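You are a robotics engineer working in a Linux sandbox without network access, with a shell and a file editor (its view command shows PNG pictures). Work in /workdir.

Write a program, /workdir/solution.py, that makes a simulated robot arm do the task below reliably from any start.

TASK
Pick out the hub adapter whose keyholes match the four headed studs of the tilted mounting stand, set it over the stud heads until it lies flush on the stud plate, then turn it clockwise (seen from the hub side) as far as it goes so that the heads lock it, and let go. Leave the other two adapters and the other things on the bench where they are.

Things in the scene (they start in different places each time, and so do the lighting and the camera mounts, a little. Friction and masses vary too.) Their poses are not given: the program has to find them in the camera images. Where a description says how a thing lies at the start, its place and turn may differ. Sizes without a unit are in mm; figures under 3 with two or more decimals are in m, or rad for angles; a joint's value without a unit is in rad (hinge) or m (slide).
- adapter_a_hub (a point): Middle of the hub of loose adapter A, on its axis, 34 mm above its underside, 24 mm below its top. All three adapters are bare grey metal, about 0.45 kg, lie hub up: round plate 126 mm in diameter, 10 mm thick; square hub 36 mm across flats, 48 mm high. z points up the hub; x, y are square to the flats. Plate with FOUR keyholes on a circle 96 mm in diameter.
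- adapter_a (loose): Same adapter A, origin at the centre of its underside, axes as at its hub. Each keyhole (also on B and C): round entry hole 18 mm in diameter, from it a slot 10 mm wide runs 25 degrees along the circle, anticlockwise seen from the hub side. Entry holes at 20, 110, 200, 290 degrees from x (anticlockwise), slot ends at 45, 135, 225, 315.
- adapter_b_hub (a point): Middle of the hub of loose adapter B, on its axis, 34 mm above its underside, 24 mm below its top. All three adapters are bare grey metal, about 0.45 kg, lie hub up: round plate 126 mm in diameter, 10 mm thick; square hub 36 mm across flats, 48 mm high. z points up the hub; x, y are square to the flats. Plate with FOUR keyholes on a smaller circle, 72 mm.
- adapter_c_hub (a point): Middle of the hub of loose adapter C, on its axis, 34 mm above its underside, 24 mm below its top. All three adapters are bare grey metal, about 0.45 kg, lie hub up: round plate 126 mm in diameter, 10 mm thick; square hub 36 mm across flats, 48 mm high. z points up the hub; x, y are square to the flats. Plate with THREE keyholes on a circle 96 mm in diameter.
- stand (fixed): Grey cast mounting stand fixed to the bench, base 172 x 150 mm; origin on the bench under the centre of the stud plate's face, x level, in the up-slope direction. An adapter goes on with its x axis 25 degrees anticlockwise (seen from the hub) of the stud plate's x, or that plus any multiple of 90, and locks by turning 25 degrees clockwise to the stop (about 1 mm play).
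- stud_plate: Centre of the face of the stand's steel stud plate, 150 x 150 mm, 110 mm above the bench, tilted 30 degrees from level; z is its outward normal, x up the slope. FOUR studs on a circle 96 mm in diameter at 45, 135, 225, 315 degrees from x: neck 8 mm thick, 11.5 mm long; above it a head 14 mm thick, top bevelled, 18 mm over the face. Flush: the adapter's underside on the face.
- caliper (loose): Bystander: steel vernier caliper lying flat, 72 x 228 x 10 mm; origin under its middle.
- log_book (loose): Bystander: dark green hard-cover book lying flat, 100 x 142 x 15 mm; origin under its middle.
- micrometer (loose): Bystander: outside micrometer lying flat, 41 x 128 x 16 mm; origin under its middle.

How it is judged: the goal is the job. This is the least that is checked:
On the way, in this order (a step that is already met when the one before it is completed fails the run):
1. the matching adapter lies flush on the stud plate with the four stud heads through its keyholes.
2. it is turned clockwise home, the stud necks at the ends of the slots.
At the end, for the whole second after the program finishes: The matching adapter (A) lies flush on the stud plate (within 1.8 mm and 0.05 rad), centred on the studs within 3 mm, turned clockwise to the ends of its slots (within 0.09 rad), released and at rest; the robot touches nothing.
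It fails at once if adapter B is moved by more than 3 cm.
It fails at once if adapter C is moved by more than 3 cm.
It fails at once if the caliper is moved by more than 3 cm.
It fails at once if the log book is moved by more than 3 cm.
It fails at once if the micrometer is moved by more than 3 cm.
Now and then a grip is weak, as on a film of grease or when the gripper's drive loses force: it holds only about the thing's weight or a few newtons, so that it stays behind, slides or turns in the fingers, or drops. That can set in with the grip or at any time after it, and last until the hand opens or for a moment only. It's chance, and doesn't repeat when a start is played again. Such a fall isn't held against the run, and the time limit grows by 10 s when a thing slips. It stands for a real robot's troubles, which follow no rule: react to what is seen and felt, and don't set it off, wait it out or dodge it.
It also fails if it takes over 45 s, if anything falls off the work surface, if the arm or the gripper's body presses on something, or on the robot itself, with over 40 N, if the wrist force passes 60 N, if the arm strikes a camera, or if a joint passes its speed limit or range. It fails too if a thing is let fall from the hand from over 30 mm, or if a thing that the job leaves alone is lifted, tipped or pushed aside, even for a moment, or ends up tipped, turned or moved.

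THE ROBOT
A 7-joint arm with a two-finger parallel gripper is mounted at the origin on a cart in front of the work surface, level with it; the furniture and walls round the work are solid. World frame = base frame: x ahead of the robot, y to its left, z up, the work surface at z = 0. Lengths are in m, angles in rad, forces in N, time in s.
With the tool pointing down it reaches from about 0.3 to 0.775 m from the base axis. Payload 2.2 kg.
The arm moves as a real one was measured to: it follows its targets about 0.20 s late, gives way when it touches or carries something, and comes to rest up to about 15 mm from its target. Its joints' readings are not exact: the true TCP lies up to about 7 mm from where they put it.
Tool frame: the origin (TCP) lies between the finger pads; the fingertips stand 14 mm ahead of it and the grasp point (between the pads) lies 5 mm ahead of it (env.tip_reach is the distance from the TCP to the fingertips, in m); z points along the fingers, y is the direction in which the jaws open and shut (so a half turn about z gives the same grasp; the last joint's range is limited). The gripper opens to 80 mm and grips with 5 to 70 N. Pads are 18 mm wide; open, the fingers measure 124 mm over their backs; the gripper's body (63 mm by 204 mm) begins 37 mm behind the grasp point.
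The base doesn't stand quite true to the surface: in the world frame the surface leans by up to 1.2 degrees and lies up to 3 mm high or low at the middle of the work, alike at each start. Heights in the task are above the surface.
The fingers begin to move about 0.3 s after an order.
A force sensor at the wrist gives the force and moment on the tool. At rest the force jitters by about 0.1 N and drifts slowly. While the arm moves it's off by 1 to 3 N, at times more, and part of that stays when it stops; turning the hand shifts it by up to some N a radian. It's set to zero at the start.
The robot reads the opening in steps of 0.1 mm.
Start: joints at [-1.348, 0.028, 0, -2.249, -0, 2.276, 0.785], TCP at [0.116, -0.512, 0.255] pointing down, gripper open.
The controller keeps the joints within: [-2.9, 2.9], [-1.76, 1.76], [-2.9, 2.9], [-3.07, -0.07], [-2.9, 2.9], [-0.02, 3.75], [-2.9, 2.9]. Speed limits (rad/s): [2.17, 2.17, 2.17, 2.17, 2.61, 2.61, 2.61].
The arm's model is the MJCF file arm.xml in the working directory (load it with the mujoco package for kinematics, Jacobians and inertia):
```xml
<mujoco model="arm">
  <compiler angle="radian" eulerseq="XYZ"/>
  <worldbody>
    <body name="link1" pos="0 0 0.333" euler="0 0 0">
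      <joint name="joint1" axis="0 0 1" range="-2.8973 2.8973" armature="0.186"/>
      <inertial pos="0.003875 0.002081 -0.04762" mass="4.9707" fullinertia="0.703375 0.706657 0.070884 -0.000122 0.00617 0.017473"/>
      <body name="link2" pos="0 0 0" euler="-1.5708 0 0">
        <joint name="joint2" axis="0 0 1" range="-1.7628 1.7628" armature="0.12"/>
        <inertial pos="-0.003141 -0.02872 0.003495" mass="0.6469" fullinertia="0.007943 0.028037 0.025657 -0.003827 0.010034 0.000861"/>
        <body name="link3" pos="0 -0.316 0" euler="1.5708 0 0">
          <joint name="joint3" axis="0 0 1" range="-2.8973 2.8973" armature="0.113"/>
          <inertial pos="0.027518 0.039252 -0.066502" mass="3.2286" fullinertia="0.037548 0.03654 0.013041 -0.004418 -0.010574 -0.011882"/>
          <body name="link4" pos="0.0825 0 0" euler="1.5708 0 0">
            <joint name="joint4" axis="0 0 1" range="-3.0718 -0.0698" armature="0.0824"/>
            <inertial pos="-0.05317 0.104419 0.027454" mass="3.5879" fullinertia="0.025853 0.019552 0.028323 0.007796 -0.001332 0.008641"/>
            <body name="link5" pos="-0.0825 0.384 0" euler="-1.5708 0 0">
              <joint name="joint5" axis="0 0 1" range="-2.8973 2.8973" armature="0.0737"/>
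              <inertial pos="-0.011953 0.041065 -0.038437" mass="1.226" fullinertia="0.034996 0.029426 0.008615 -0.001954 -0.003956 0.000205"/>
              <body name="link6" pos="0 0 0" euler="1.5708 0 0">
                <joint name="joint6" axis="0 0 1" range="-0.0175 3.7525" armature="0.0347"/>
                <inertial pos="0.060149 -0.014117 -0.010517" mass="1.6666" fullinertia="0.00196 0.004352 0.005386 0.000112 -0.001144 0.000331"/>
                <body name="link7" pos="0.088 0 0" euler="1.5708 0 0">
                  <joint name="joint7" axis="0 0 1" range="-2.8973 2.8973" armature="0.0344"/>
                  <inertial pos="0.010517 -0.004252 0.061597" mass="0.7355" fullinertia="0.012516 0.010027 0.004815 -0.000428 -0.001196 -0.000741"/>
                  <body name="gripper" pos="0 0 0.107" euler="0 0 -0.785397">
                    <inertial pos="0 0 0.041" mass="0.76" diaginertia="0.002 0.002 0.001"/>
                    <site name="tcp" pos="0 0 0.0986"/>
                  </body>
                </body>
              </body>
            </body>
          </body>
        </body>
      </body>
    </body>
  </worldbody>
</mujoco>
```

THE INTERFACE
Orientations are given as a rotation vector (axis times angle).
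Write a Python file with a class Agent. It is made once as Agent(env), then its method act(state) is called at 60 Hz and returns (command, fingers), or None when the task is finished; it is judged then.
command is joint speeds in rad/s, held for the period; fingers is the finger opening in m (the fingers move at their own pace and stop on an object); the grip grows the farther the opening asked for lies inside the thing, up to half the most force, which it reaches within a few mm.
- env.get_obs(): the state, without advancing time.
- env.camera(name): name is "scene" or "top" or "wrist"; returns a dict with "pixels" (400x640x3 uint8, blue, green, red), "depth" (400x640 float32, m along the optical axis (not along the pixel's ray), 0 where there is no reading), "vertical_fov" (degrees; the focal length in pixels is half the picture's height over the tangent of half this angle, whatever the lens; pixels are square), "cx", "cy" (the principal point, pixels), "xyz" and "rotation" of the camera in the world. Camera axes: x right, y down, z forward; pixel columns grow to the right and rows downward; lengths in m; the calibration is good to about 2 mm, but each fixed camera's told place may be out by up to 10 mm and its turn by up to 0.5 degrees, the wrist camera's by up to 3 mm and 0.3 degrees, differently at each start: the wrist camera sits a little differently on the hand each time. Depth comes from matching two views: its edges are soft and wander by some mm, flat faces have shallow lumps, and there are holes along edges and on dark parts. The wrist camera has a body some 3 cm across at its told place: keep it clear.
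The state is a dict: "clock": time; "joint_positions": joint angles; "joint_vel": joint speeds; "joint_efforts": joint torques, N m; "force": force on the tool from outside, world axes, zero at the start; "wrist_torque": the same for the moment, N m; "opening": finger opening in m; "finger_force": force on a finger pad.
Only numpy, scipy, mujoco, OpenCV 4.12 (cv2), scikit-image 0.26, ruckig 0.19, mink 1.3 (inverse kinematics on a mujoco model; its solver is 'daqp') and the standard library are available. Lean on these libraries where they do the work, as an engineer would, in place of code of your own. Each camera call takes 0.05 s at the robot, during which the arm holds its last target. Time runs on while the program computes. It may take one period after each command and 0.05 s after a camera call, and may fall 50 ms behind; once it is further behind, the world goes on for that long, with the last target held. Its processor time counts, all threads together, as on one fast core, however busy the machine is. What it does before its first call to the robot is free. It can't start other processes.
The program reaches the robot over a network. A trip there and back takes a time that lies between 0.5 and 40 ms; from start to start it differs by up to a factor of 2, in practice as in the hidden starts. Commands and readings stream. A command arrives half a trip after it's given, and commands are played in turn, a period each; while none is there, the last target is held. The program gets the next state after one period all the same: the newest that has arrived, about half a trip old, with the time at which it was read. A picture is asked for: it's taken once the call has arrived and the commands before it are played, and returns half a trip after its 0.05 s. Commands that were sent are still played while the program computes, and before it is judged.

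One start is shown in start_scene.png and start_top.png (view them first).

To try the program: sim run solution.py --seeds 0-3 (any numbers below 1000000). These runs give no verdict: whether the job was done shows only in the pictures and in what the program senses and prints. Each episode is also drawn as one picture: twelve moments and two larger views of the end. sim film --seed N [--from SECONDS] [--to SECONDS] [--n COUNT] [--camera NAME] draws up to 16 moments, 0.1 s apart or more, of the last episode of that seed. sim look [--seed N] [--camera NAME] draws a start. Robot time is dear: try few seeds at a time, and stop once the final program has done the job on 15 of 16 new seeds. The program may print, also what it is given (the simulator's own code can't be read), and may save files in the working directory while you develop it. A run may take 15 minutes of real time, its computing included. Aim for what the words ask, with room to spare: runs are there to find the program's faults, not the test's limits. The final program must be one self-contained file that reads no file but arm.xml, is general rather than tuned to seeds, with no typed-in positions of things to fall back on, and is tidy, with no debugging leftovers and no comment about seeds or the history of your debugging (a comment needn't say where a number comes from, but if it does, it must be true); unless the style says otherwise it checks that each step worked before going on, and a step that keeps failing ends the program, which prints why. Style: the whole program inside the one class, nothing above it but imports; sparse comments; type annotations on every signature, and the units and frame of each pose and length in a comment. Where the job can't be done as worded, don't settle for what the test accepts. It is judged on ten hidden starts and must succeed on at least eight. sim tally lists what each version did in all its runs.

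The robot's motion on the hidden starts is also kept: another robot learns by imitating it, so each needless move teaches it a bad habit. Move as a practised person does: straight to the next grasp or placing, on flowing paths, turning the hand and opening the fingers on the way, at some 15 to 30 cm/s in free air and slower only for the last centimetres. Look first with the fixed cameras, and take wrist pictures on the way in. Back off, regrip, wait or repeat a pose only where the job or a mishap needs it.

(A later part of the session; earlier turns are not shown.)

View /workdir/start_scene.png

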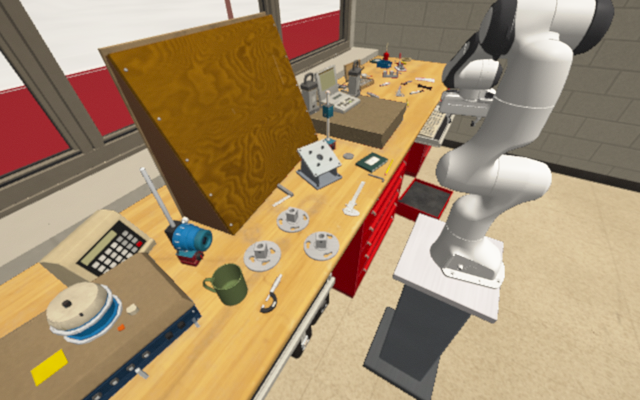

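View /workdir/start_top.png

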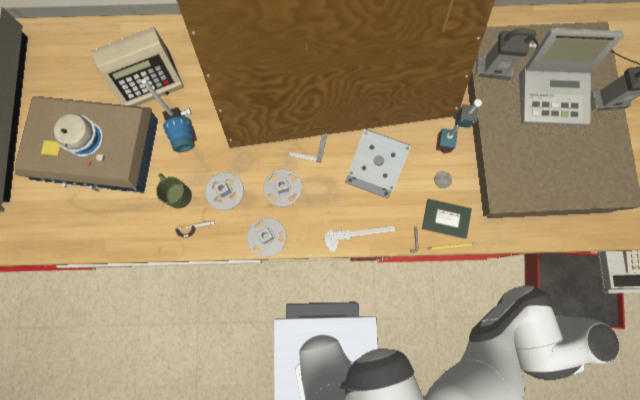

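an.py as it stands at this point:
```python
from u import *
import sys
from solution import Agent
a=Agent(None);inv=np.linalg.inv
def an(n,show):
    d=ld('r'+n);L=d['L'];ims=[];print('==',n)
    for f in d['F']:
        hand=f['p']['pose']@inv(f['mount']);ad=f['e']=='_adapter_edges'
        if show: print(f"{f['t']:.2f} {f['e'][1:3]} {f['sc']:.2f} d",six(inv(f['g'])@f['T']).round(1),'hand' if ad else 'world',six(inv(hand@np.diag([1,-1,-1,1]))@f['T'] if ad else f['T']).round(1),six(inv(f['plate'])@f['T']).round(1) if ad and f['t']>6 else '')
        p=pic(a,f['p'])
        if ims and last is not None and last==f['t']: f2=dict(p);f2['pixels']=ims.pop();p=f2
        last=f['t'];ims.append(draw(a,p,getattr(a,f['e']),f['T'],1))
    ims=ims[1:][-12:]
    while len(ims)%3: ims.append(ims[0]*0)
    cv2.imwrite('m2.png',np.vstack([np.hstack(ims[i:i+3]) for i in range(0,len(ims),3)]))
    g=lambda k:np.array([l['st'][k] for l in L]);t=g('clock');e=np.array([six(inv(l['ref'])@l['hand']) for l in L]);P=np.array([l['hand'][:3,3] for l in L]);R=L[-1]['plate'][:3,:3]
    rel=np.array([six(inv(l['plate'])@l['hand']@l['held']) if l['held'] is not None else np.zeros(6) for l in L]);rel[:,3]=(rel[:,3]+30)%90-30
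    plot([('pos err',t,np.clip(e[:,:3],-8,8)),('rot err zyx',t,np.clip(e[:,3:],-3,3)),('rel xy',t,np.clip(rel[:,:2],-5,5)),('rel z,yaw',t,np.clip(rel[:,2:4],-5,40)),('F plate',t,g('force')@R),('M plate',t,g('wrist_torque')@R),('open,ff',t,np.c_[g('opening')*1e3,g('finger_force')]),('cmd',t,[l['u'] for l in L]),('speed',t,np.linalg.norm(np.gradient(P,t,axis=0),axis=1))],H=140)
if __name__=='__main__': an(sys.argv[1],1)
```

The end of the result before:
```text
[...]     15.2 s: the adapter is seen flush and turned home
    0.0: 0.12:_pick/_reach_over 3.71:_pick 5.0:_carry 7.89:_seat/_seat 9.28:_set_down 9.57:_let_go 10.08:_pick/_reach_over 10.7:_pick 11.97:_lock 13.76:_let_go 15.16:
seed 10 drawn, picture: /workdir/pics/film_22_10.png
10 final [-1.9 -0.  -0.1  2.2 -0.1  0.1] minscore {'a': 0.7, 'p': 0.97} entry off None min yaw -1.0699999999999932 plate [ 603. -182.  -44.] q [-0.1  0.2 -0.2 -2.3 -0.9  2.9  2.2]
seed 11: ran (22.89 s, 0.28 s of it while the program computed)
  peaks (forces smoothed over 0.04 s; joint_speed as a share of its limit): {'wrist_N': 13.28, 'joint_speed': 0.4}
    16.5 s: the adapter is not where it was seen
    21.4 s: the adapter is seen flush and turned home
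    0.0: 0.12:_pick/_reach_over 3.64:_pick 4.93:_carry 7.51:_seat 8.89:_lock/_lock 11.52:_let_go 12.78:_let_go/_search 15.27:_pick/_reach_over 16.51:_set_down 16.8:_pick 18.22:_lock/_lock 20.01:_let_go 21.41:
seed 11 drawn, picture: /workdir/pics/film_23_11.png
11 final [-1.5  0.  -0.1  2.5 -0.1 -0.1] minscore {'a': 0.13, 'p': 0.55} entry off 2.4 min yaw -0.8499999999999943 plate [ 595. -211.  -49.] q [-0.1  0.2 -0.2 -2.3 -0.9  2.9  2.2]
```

```bash
cd /workdir; python an.py 9 | tail -14; cp m2.png m9.png; python an.py 10 | tail -14; cp m.png m10.png;  python an.py 11 | tail -32
```

View /workdir/pics/film_21_9.png

View /workdir/m10.png

View /workdir/m2.png

```text
== 9
0.00 pl 1.00 d [-2.8 -2.7  1.8  1.1  2.3 -0.4] world [ 623.6 -236.7  110.4  -21.6  -27.7   -1. ] 
== 10
0.00 pl 0.97 d [-2.4  1.1  0.6 -0.6  1.9 -0.2] world [ 600.1 -181.3  104.7  -44.7  -28.1    0.2] 
== 11
0.00 pl 0.99 d [-3.6 -0.8 -0.4 -2.   0.7  0.3] world [ 584.6 -212.5   99.   -49.   -29.2    1.4] 
Traceback (most recent call last):
  File "/workdir/an.py", line 19, in <module>
    if __name__=='__main__': an(sys.argv[1],1)
                             ~~^^^^^^^^^^^^^^^
  File "/workdir/an.py", line 10, in an
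    p=pic(a,f['p'])
  File "/workdir/u.py", line 28, in pic
    a.env=PicEnv();a.env.c=c;return a._picture('x')
                                    ~~~~~~~~~~^^^^^
  File "/workdir/solution.py", line 584, in _picture
    self.resume = self.now + 0.05
                  ^^^^^^^^
AttributeError: 'Agent' object has no attribute 'now'
Traceback (most recent call last):
  File "/workdir/an.py", line 19, in <module>
    if __name__=='__main__': an(sys.argv[1],1)
                             ~~^^^^^^^^^^^^^^^
  File "/workdir/an.py", line 10, in an
    p=pic(a,f['p'])
  File "/workdir/u.py", line 28, in pic
    a.env=PicEnv();a.env.c=c;return a._picture('x')
                                    ~~~~~~~~~~^^^^^
  File "/workdir/solution.py", line 584, in _picture
    self.resume = self.now + 0.05
                  ^^^^^^^^
AttributeError: 'Agent' object has no attribute 'now'
Traceback (most recent call last):
  File "/workdir/an.py", line 19, in <module>
    if __name__=='__main__': an(sys.argv[1],1)
                             ~~^^^^^^^^^^^^^^^
  File "/workdir/an.py", line 10, in an
    p=pic(a,f['p'])
  File "/workdir/u.py", line 28, in pic
    a.env=PicEnv();a.env.c=c;return a._picture('x')
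                                    ~~~~~~~~~~^^^^^
  File "/workdir/solution.py", line 584, in _picture
    self.resume = self.now + 0.05
                  ^^^^^^^^
AttributeError: 'Agent' object has no attribute 'now'
```

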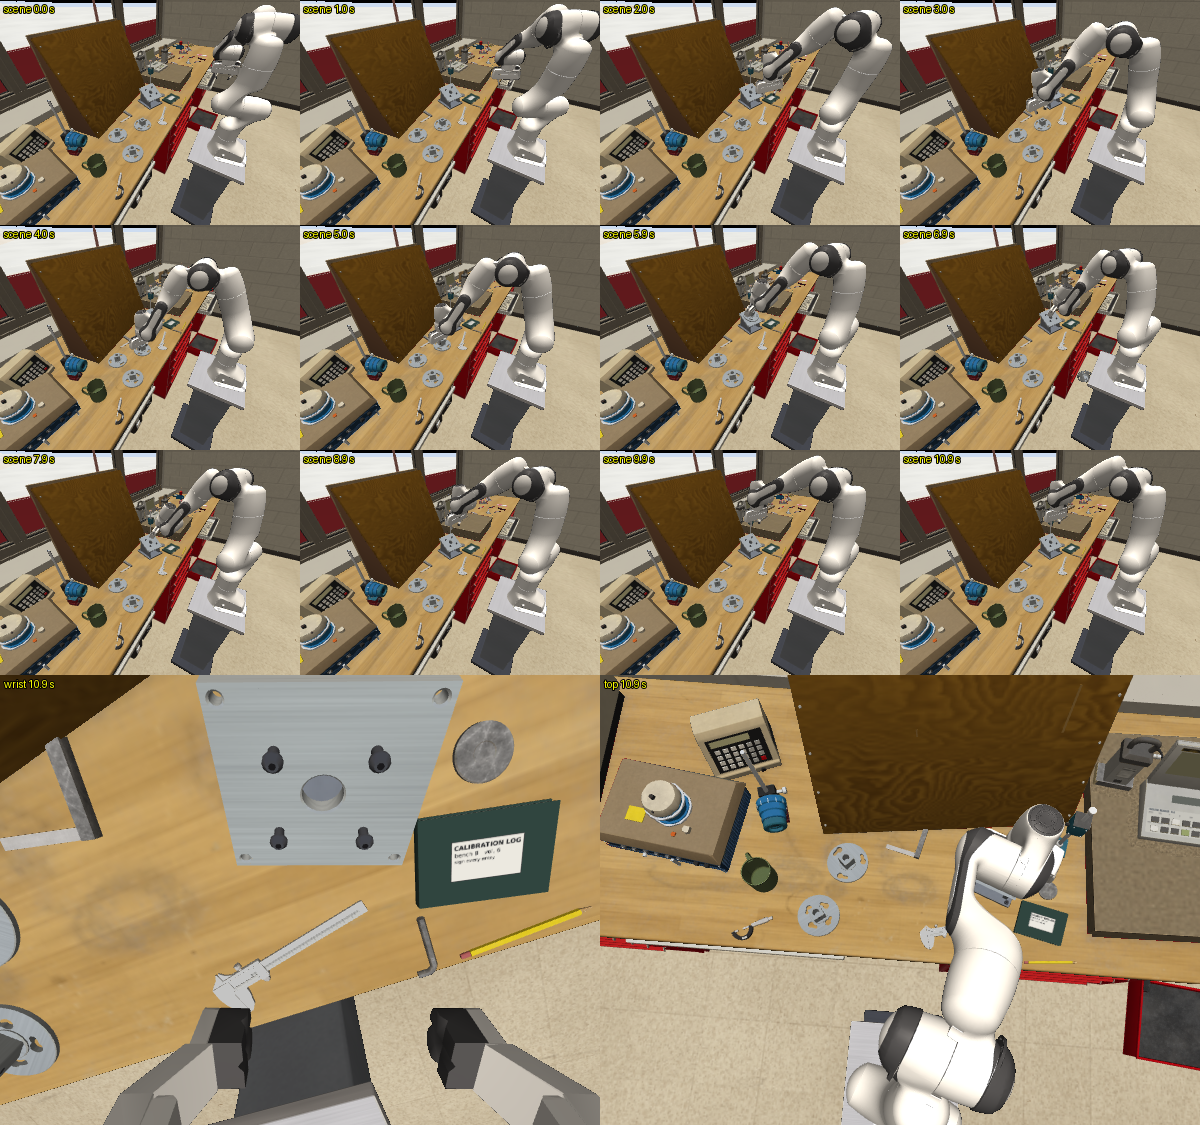

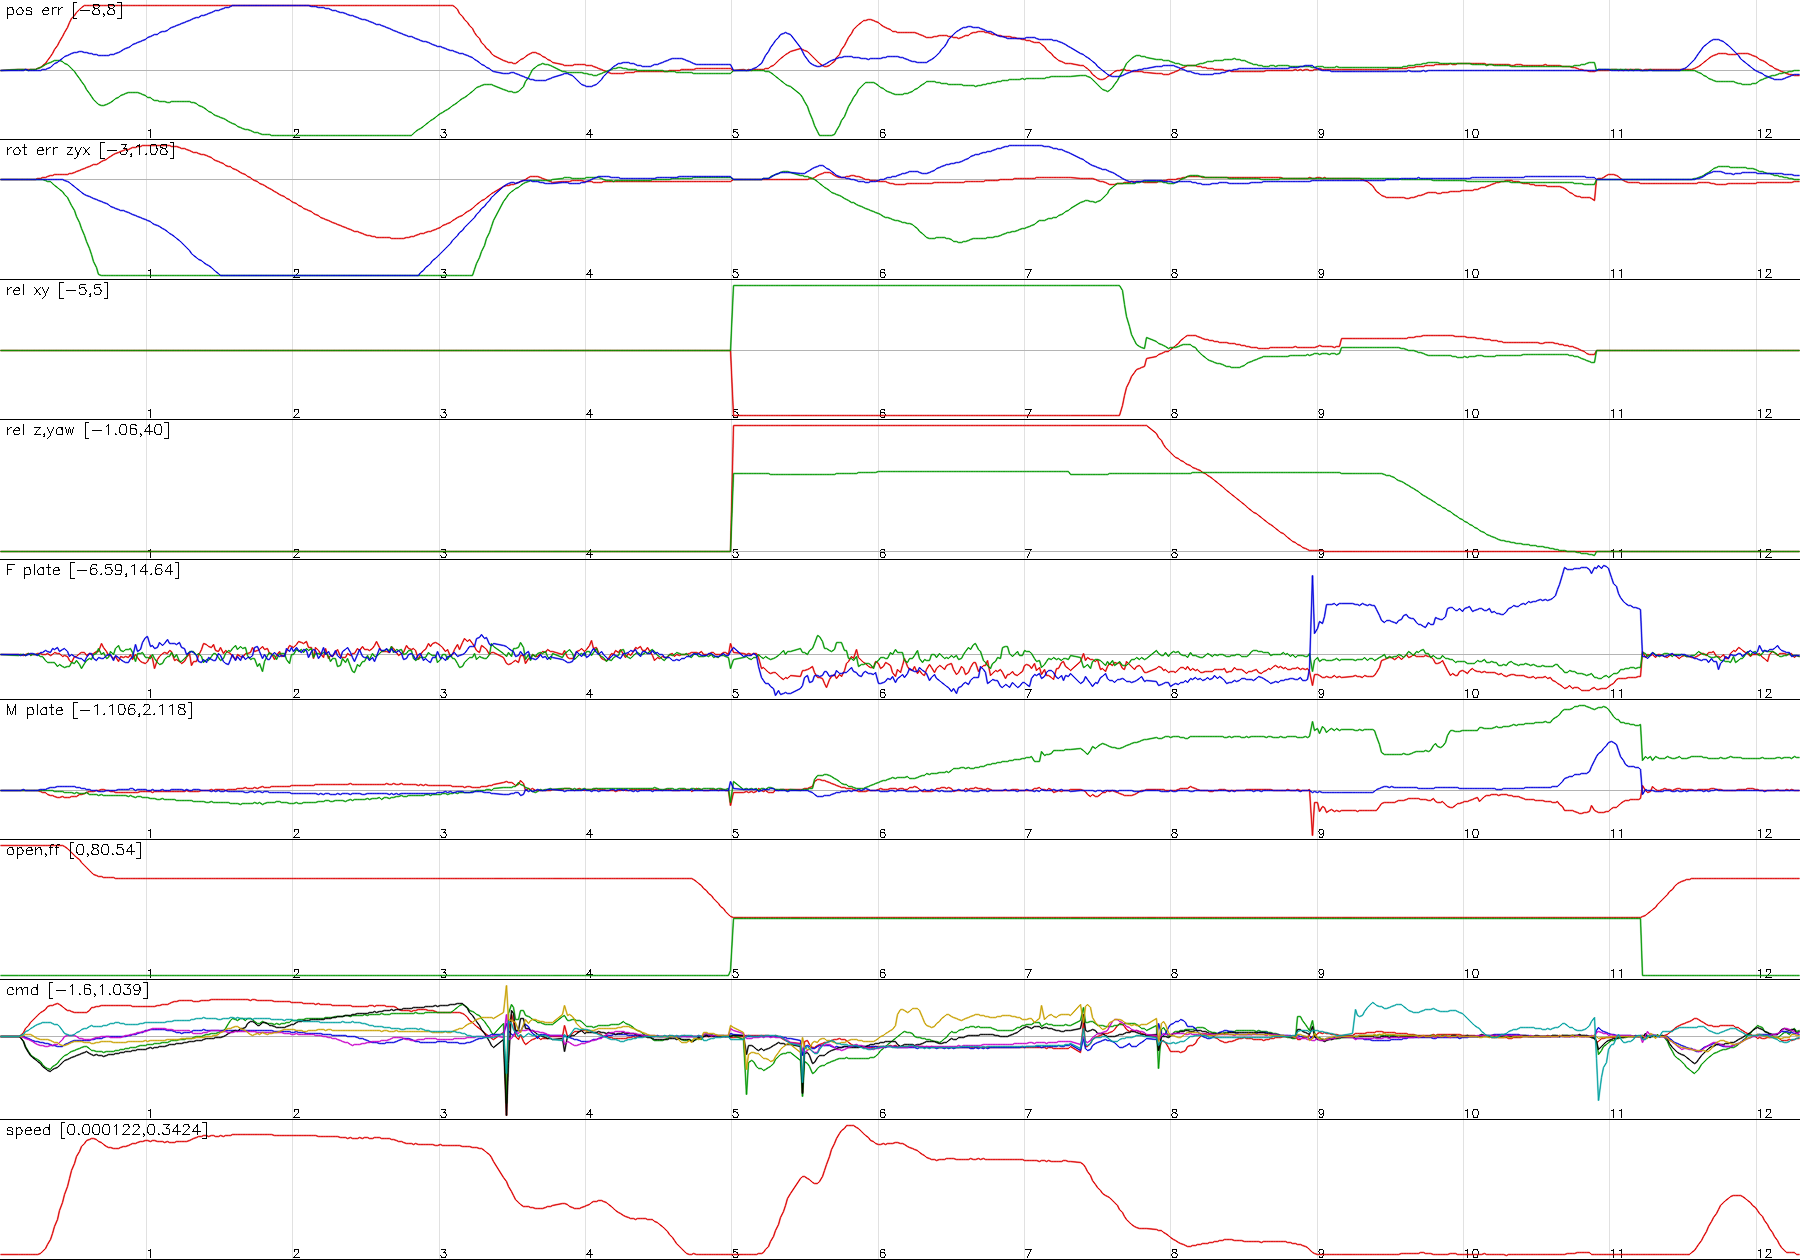

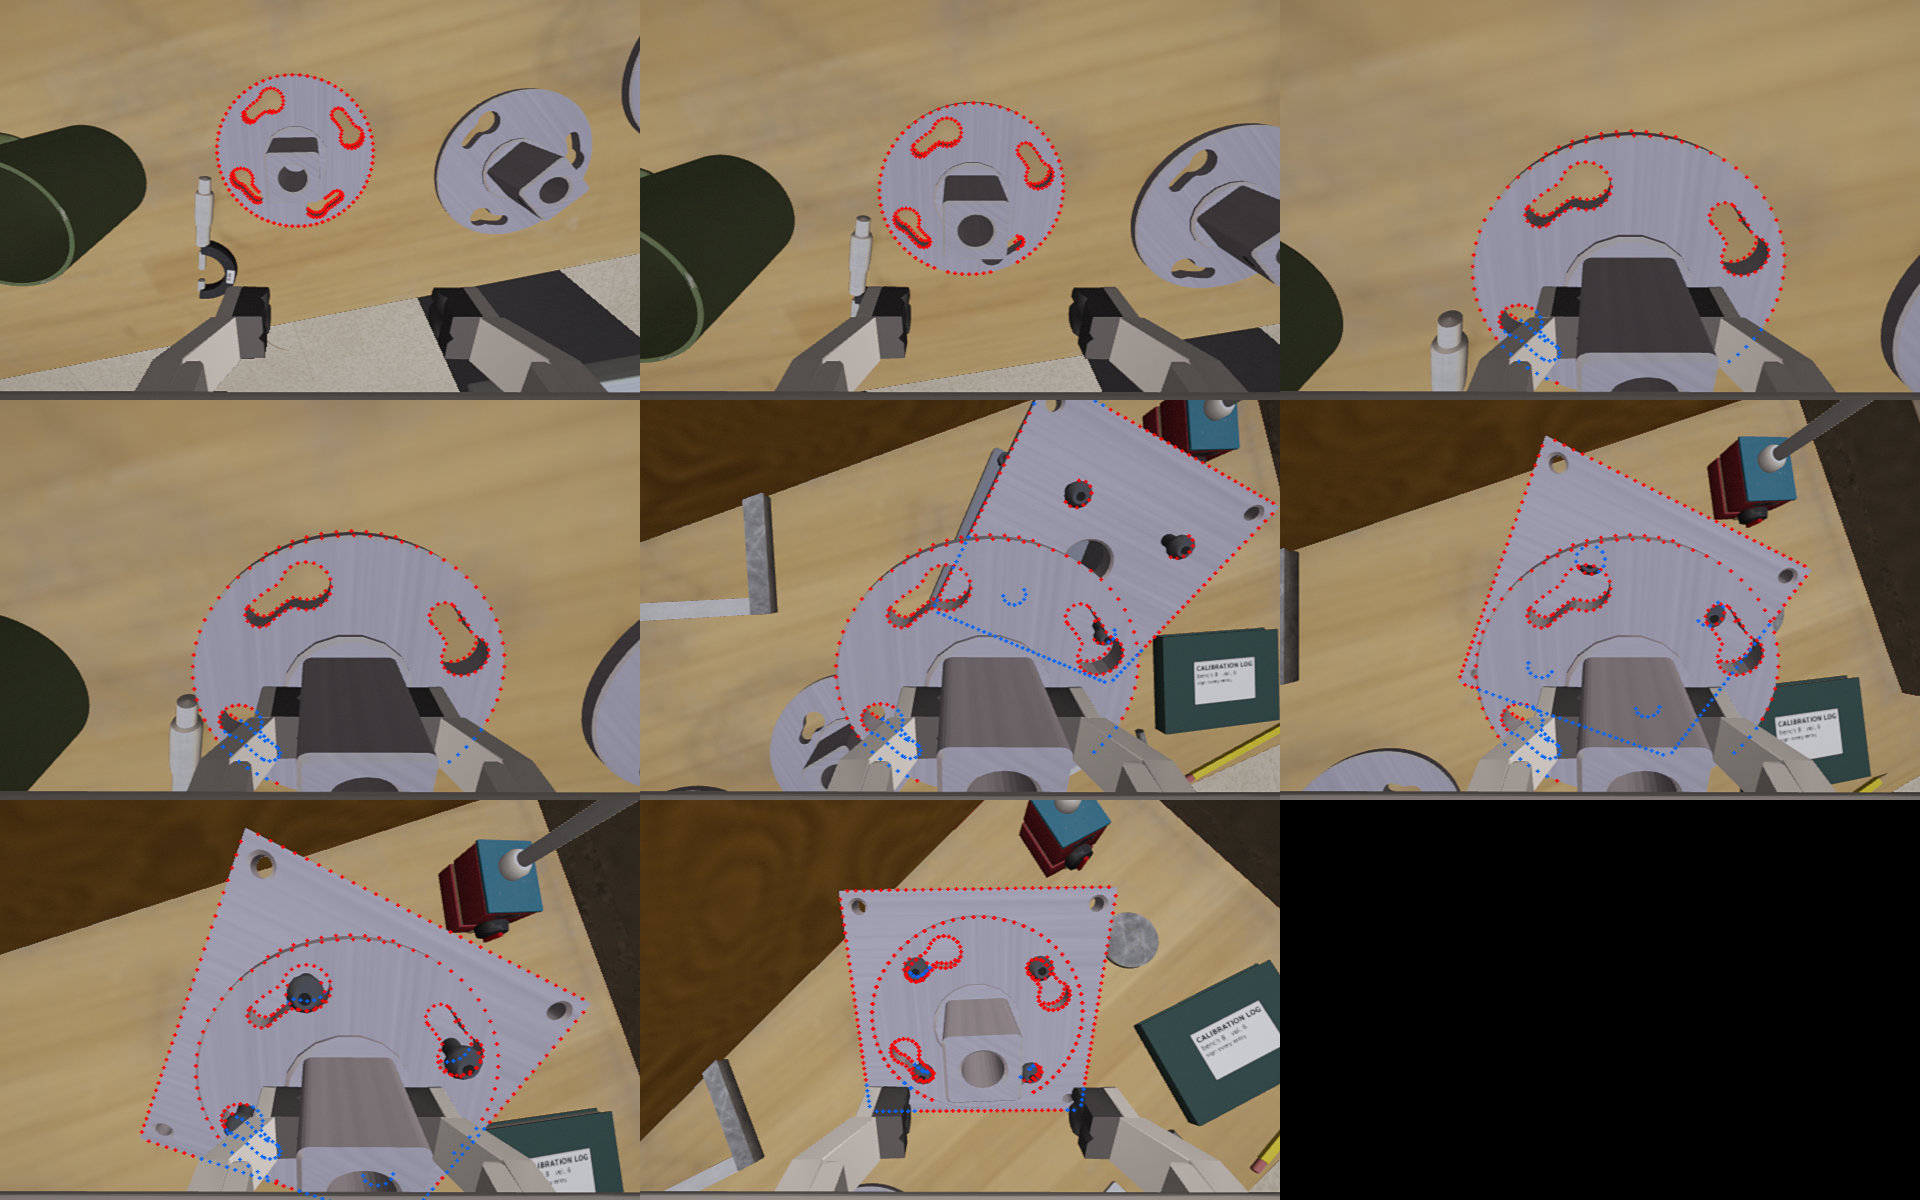

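```bash
cd /workdir; sed -i 's/^a=Agent(None);/a=Agent(None);a.now=0;/' an.py; python an.py 10 | tail -14; cp m.png m10.png;  python an.py 11 | tail -32
```

View /workdir/m10.png

View /workdir/m2.png

```text
7.32 ad 0.86 d [ 0.1  0.  -0.2 -0.  -0.  -0.3] hand [ -0.6   1.6 -36.6  89.8   0.   -0.1] [-53.6  33.7  90.5 111.5  -1.5   4.2]
7.32 pl 0.98 d [-1.4 -2.3  6.   0.4 -2.   0.3] world [ 605.2 -181.   112.9  -44.2  -30.1    0.3] 
7.89 ad 0.85 d [ 0.1  0.1  0.1  0.  -0.1  0.2] hand [ -0.7   1.6 -36.5  89.8  -0.1   0.1] [  2.5   0.1  42.7 115.   -0.5   1.2]
7.89 pl 0.99 d [-0.6 -1.8  0.2  0.1 -0.  -0.1] world [ 603.5 -181.9  112.7  -44.   -30.1    0.1] 
9.28 ad 0.00 d [ 0.5  1.   0.7  1.  -0.6 -2.7] hand [ -1.7   2.1 -35.8  90.8  -0.7  -2.6] [  5.9   4.8  24.7 115.3  -1.5  -3.8]
9.28 ad 0.70 d [-1.   4.4 -0.8  0.3  1.1 -2.7] hand [ -9.4   0.7 -60.8  90.2   1.    1.4] [ -0.2   0.9  -0.5 114.7   0.2   0.2]
9.57 ad 0.74 d [-0.   0.  -0.1 -0.  -0.  -0.2] hand [ -9.4   0.7 -60.9  90.2   1.    1.2] [ -0.2   0.9  -0.5 114.7   0.1  -0.1]
10.08 pl 0.98 d [-0.3 -0.3 -0.1  0.  -0.  -0. ] world [ 603.2 -181.9  112.4  -44.   -30.2    0. ] 
10.08 ad 0.71 d [ 1.7  4.5  0.4  0.4 -0.1 -0.1] hand [-12.9   2.8 -59.3  90.6   0.8   0.9] [ -4.7   0.8   0.  115.1  -0.   -0.2]
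10.70 ad 0.76 d [ 0.8  0.2  0.  -0.3 -0.   0.2] hand [ -7.    1.8 -91.3  90.3   1.1   0.4] [ -5.2   1.5   0.  114.8  -0.1   0. ]
11.97 ad 0.74 d [-0.4  0.6 -0.2 -0.2 -0.1  0.3] hand [ -1.5   1.6 -35.5  90.   -0.2   0.3] [ -5.6   0.9  -0.2 114.6  -0.2   0.3]
15.16 pl 0.97 d [0.2 1.8 0.  0.  0.1 0.1] world [ 604.6 -180.7  112.5  -44.   -30.1    0.2] 
15.16 ad 0.73 d [ 1.5  1.1  0.1  3.3 -0.1  0.1] hand [ -2.7   3.3 -95.8  93.4  -0.2   0.8] [-1.9 -0.  -0.1 92.2 -0.1  0.1]
15.16 ad 0.73 d [ 0.8  1.4 -0.5  0.2 -0.4 -0.6] hand [ -2.7   3.3 -95.8  93.5  -0.2   0.7] [-1.9 -0.  -0.1 92.3 -0.1  0.1]
== 11
0.00 pl 0.99 d [-3.6 -0.8 -0.4 -2.   0.7  0.3] world [ 584.6 -212.5   99.   -49.   -29.2    1.4] 
3.24 ad 0.69 d [ 0.1 -0.4 -0.8 -1.4  0.3  1.2] hand [  18.2   30.7 -170.4  -87.4    0.8    2.3] 
3.64 ad 0.89 d [ 2.7 -0.7 -0.3 -0.2  0.3  0.2] hand [  10.1    2.6 -122.6  -88.9    0.6    1. ] 
4.93 ad 0.96 d [ 0.6 -1.7 -0.4  0.  -0.  -0.3] hand [ -1.7  -1.  -37.  -90.   -0.1  -0.3] 
5.32 ad 0.92 d [ 0.   0.  -0.1  0.   0.1  0.1] hand [ -1.6  -1.  -37.1 -90.   -0.   -0.2] 
6.93 ad 0.86 d [-0.1 -0.1  0.3 -0.  -0.1 -0.4] hand [ -1.8  -0.9 -36.9 -90.   -0.2  -0.7] [-45.8  43.9  86.2 -65.5   2.8  -5.6]
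6.93 pl 0.92 d [ 1.6 -4.3  5.1  0.2 -1.1 -1.6] world [ 598.  -214.6  116.6  -48.8  -30.4   -0.2] 
7.51 ad 0.86 d [-0.1 -0.  -0.1  0.   0.1  0.1] hand [ -1.8  -0.8 -36.9 -90.   -0.   -0.6] [ -0.3   0.6  43.8 -65.    1.5  -0.5]
7.51 pl 0.55 d [-0.9 -0.8 -0.1  0.3  0.2 -0.1] world [ 597.  -214.6  116.   -48.5  -30.2   -0.4] 
8.89 ad 0.74 d [ 0.   0.   0.   0.  -0.2  0.1] hand [ -1.8  -0.9 -36.9 -89.9  -0.2  -0.4] [  0.4  -0.4  -0.3 -65.   -0.2   0.2]
8.89 pl 0.96 d [-3.8 -0.4 -0.3 -0.1 -0.4 -0. ] world [ 594.6 -212.4  113.9  -48.5  -30.6   -0.4] 
12.78 pl 0.96 d [-0.6  2.   0.2 -0.   0.2 -0. ] world [ 595.6 -210.6  113.7  -48.5  -30.4   -0.4] 
12.78 ad 0.13 d [-0.2  0.6  3.9  2.3  0.2 -0.6] hand [ -1.   -1.4 -93.6 -87.8  -0.5  -0.7] [  3.5  -2.   -0.  -92.7   0.1  -0.4]
15.27 pl 0.99 d [ 5.  -3.  -1.3 -0.2 -0.6 -0.1] world [ 596.6 -216.3  115.1  -48.8  -31.    -0.4] 
15.27 ad 0.04 d [ -5.9  -7.6 -14.3  -1.3   0.   -0.1] hand [ -95.   386.  -311.6 -100.8   -0.2    0.7] [-377.4  273.8   80.9  -70.7   11.4  -28.5]
15.27 ad 0.68 d [ 1.8  1.3  0.1  0.1 -0.4 -0.1] hand [  57.9  -40.2 -186.9  175.6   27.7   14.7] [  -4.8   -0.4   -0.1 -155.    -0.1    0.1]
16.51 ad 0.30 d [ 0.3 -0.8  1.   3.5 -0.5 -0.9] hand [   2.1    2.8 -124.2 -177.1    2.2   -0.8] [  -5.4    0.2    0.9 -151.4   -0.6   -0.7]
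16.80 pl 0.99 d [-5.5  2.7  1.1  0.2  0.8  0.2] world [ 595.2 -210.6  113.2  -48.6  -30.2   -0.2] 
16.80 ad 0.00 d [ 0.  0.  0. -0.  0. -0.] hand [-208.7  397.   -13.3  -94.4   12.   -28.1] [-356.9  270.4   81.1  -69.6   11.4  -27.5]
16.80 ad 0.79 d [-0.8 -1.3  0.1  0.3  0.2  0.6] hand [  -2.8    4.7 -100.6   90.1   -0.5    0.6] [ -4.8  -0.5  -0.  114.8   0.1   0.1]
16.80 ad 0.85 d [-0.1  0.4 -0.1  0.  -0.1 -0.1] hand [  -6.5    4.1 -102.4   90.2   -0.6    0.9] [ -5.2  -0.7  -0.1 114.8  -0.    0. ]
18.22 ad 0.76 d [-0.6  0.8 -0.1  0.3  0.2 -0.1] hand [ -1.2  -0.9 -36.   90.3   0.3  -0.1] [ -5.7  -1.6  -0.3 115.2   0.1  -0.1]
21.41 pl 0.98 d [-1.1  0.6 -0.1 -0.   0.  -0. ] world [ 595.  -209.6  112.6  -48.6  -30.1   -0.2] 
21.41 ad 0.76 d [ 0.7  1.2  0.2  3.4  0.2 -0. ] hand [ -2.5   0.1 -96.2  93.8   0.6   0.2] [-1.5  0.  -0.  92.5  0.1 -0.1]
21.41 ad 0.78 d [ 2.   0.6  1.4  2.2  3.8 -1.3] hand [ -2.5   0.  -96.3   3.7   0.1  -0.6] [-1.5  0.  -0.1  2.5 -0.1 -0.1]
```

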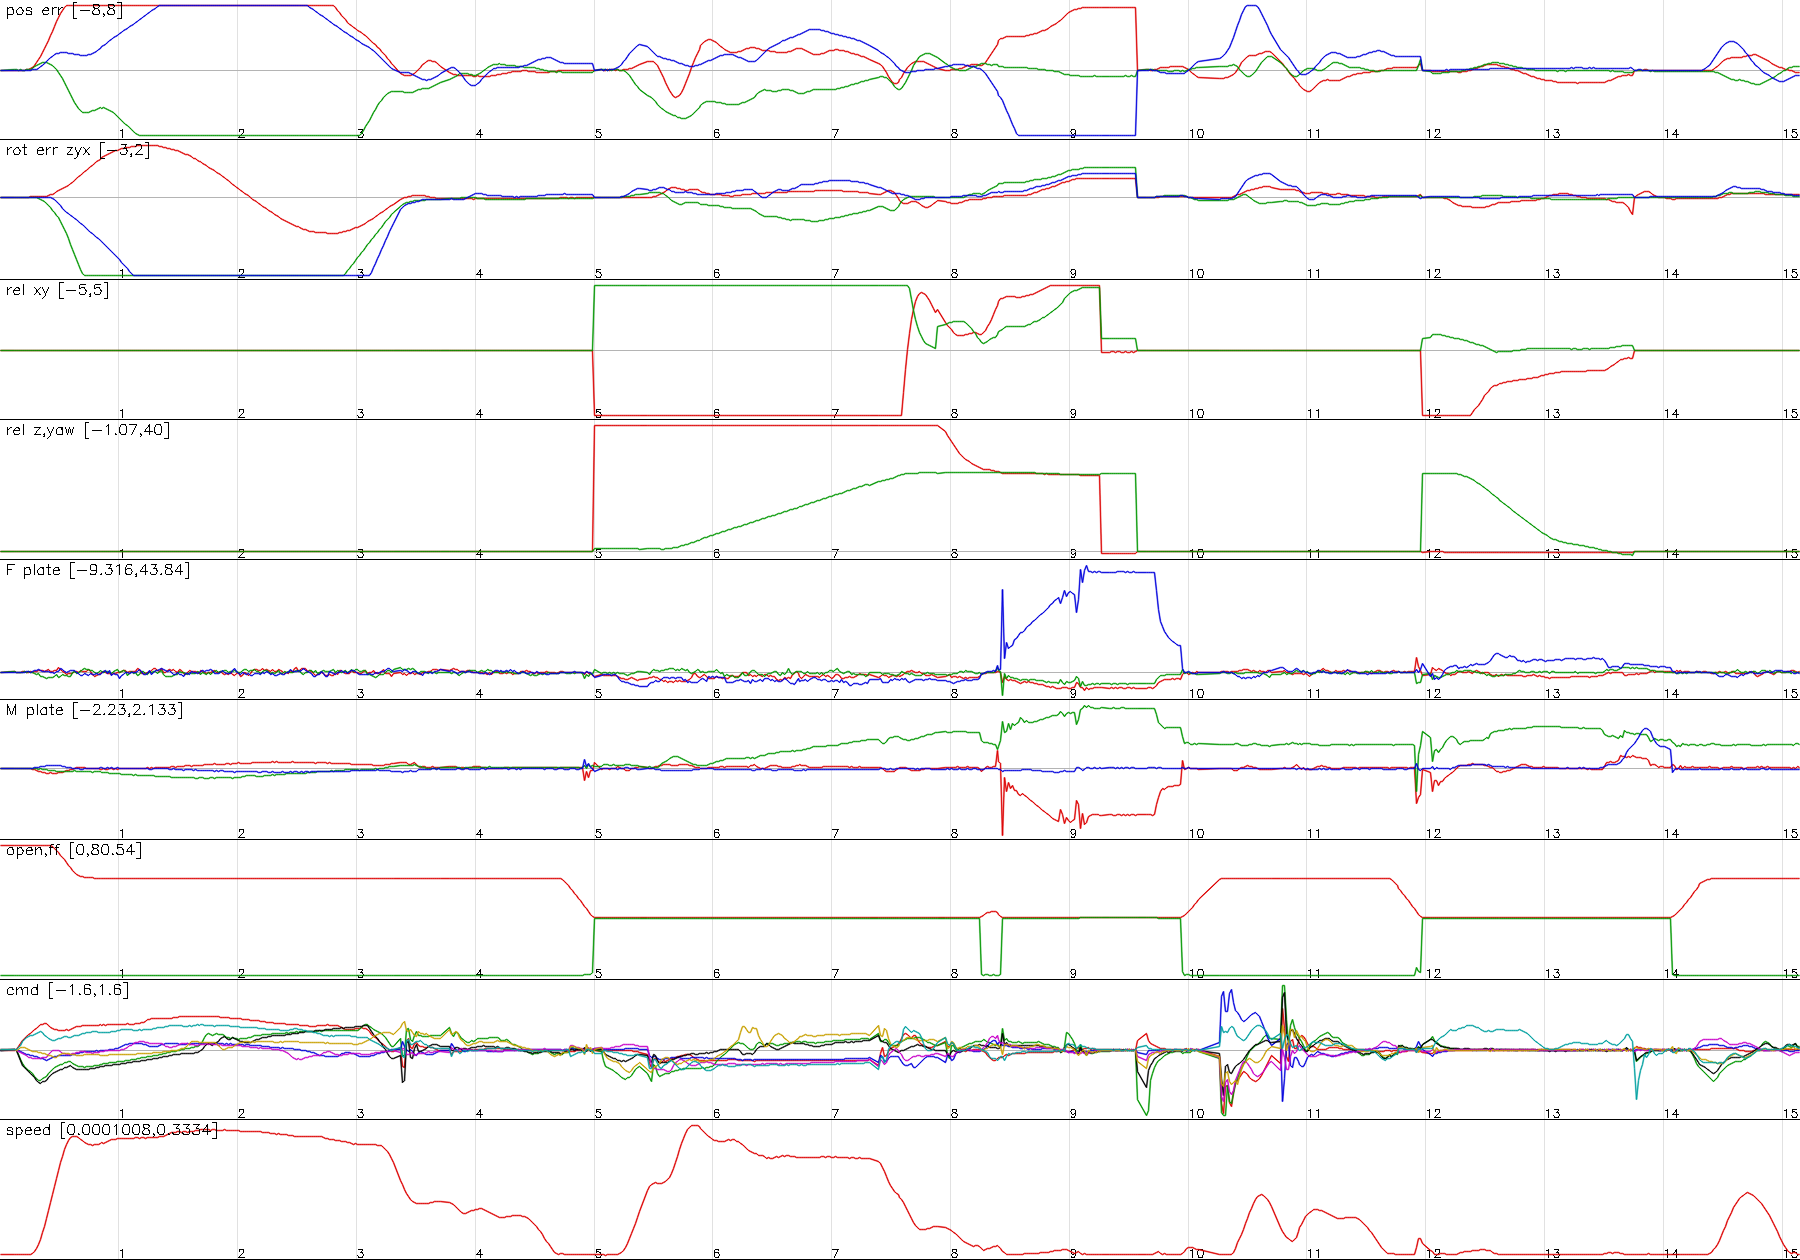

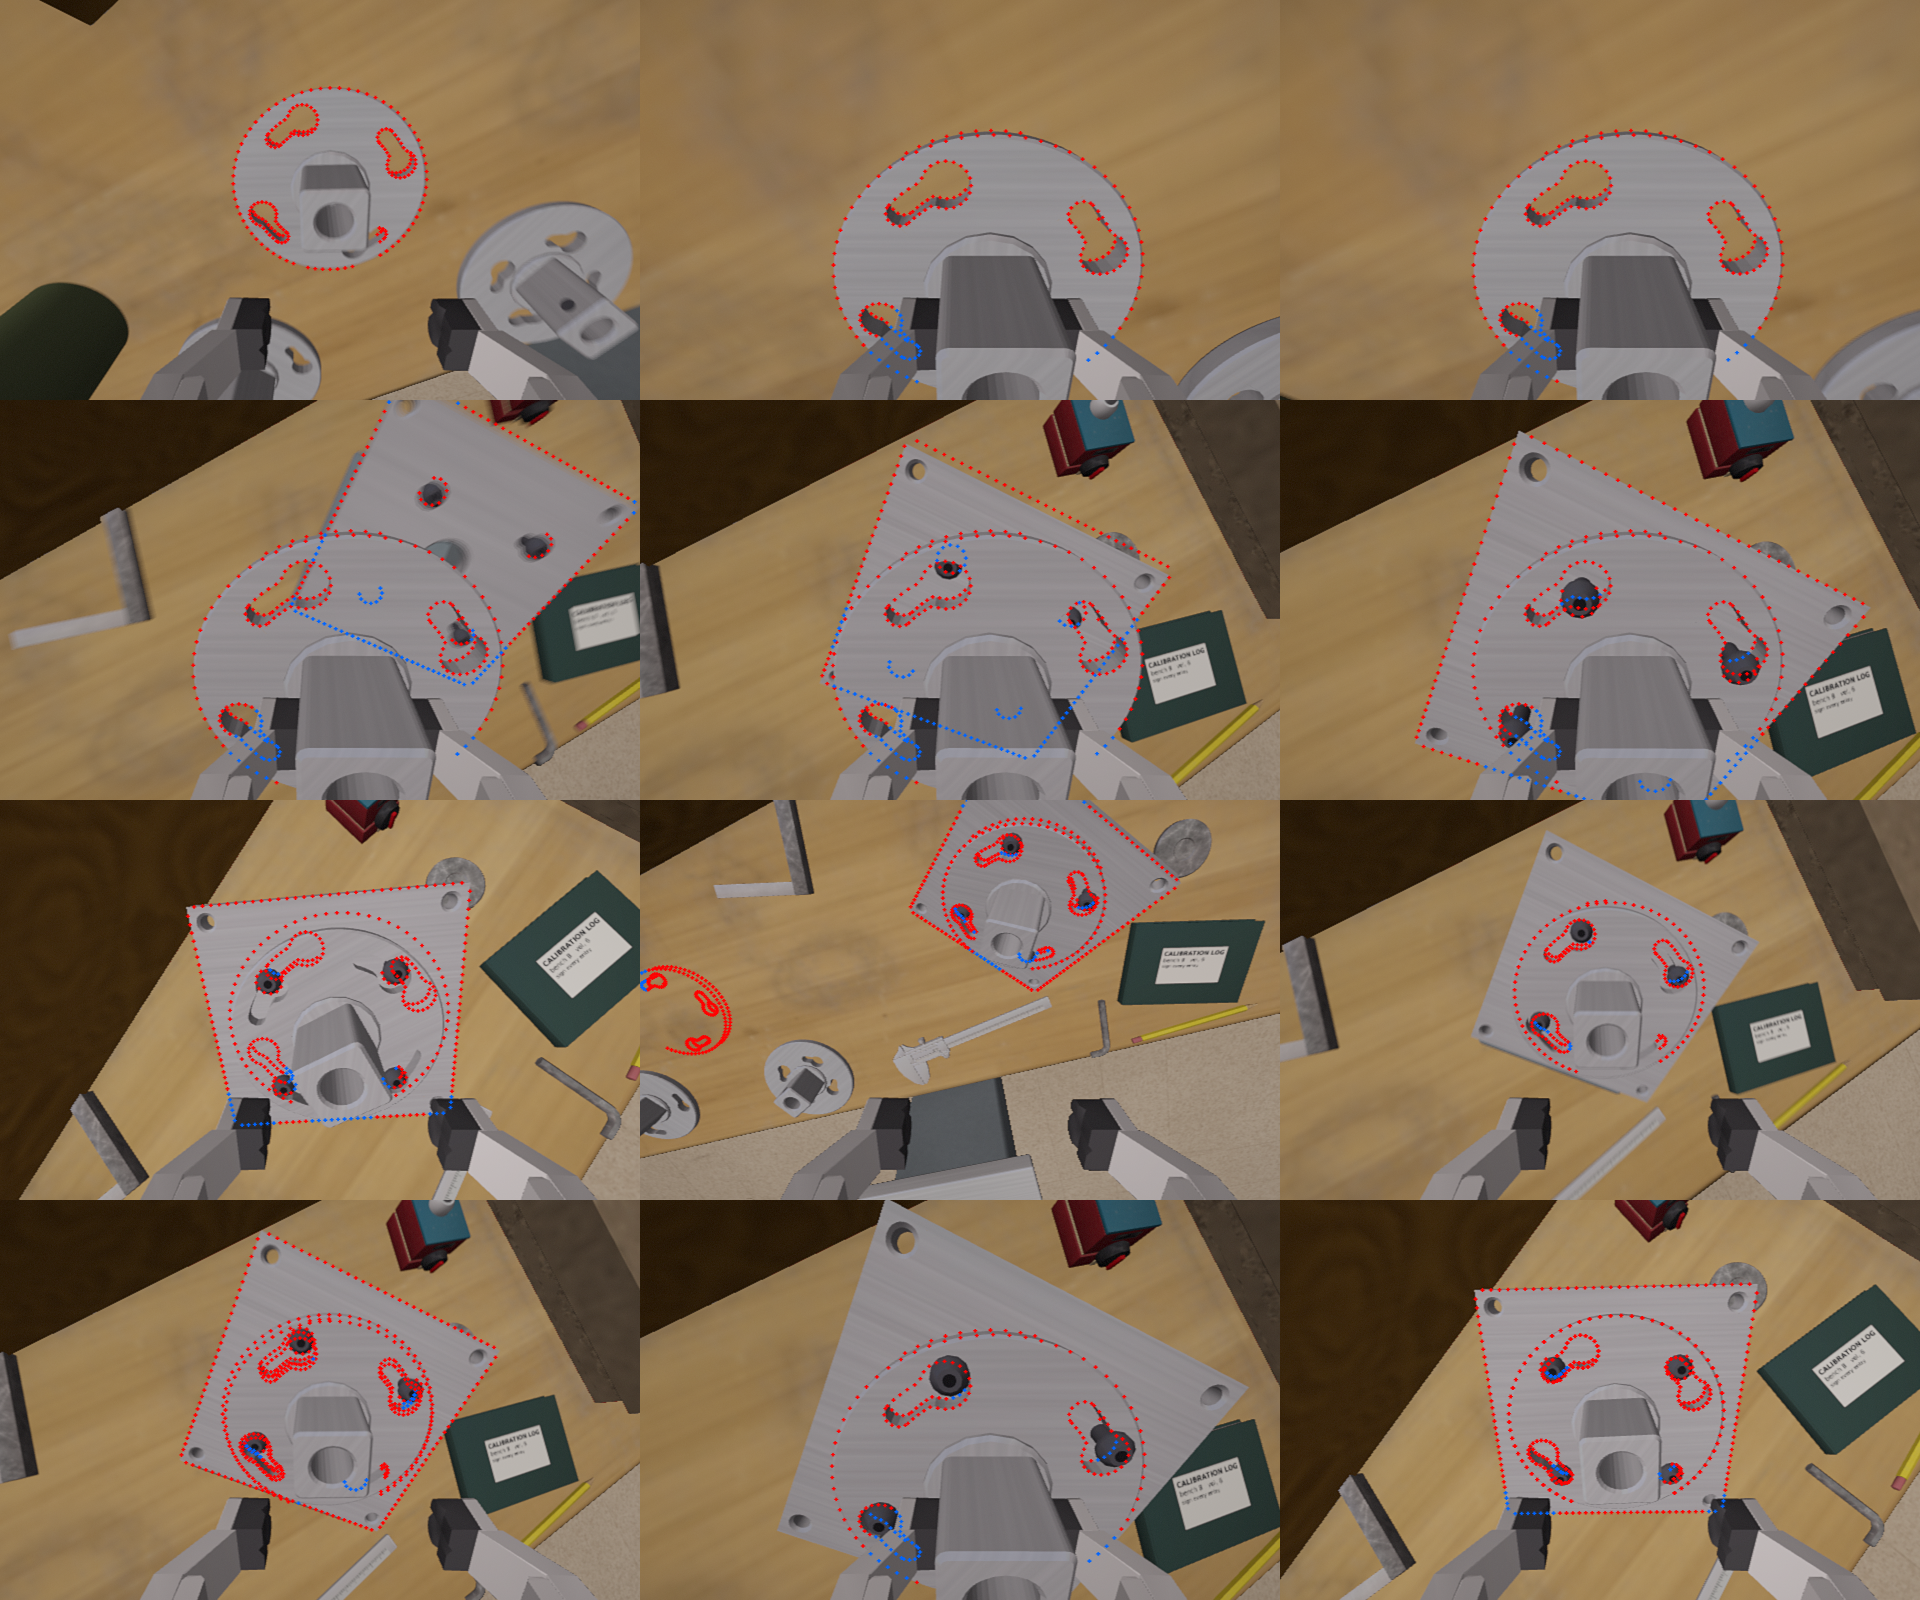

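```bash
cd /workdir; cat > t8.py <<'E'
from an import *
d=ld('r'+sys.argv[1]);a.env=PicEnv();a.env.c=d['F'][0]['p'];a._survey();a.bench[2]+=float(sys.argv[3])
f=[f for f in d['F'] if abs(f['t']-float(sys.argv[2]))<.02][0];p=pic(a,f['p']);a.plate=f['plate'].copy()
ims=[];o=a._match_keyholes
def mk(p,m,pl,e):
    r=o(p,m,pl,e);print(six(inv(a.plate)@pl),None if r is None else six(inv(a.plate)@r));ims.append((m*255).astype('u1'));return r
a._match_keyholes=mk;print(a._find_anywhere(p,np.eye(4)));cv2.imwrite('m.png',np.hstack(ims[:3]))
E
python t8.py 11 12.78 0.01
```

View /workdir/m.png

```text
[38.64 -7.35  4.61 49.    6.52  8.34] None
[  -5.47 -223.49 -106.57   52.84   19.38   23.62] None
[21.5   3.61 10.07 48.64  0.06  0.14] [ -3.66  -2.23   0.13 117.64  -0.11   0.11]
[17.43 53.51  1.85 51.1   9.38 -5.2 ] None
[ -6.05 -58.28  -0.09  48.47  -0.39   0.57] None
[[ 0.4383 -0.8362 -0.3297  0.5927]
 [ 0.8713  0.305   0.3845 -0.2078]
 [-0.221  -0.4558  0.8622  0.1113]
 [ 0.      0.      0.      1.    ]]
```

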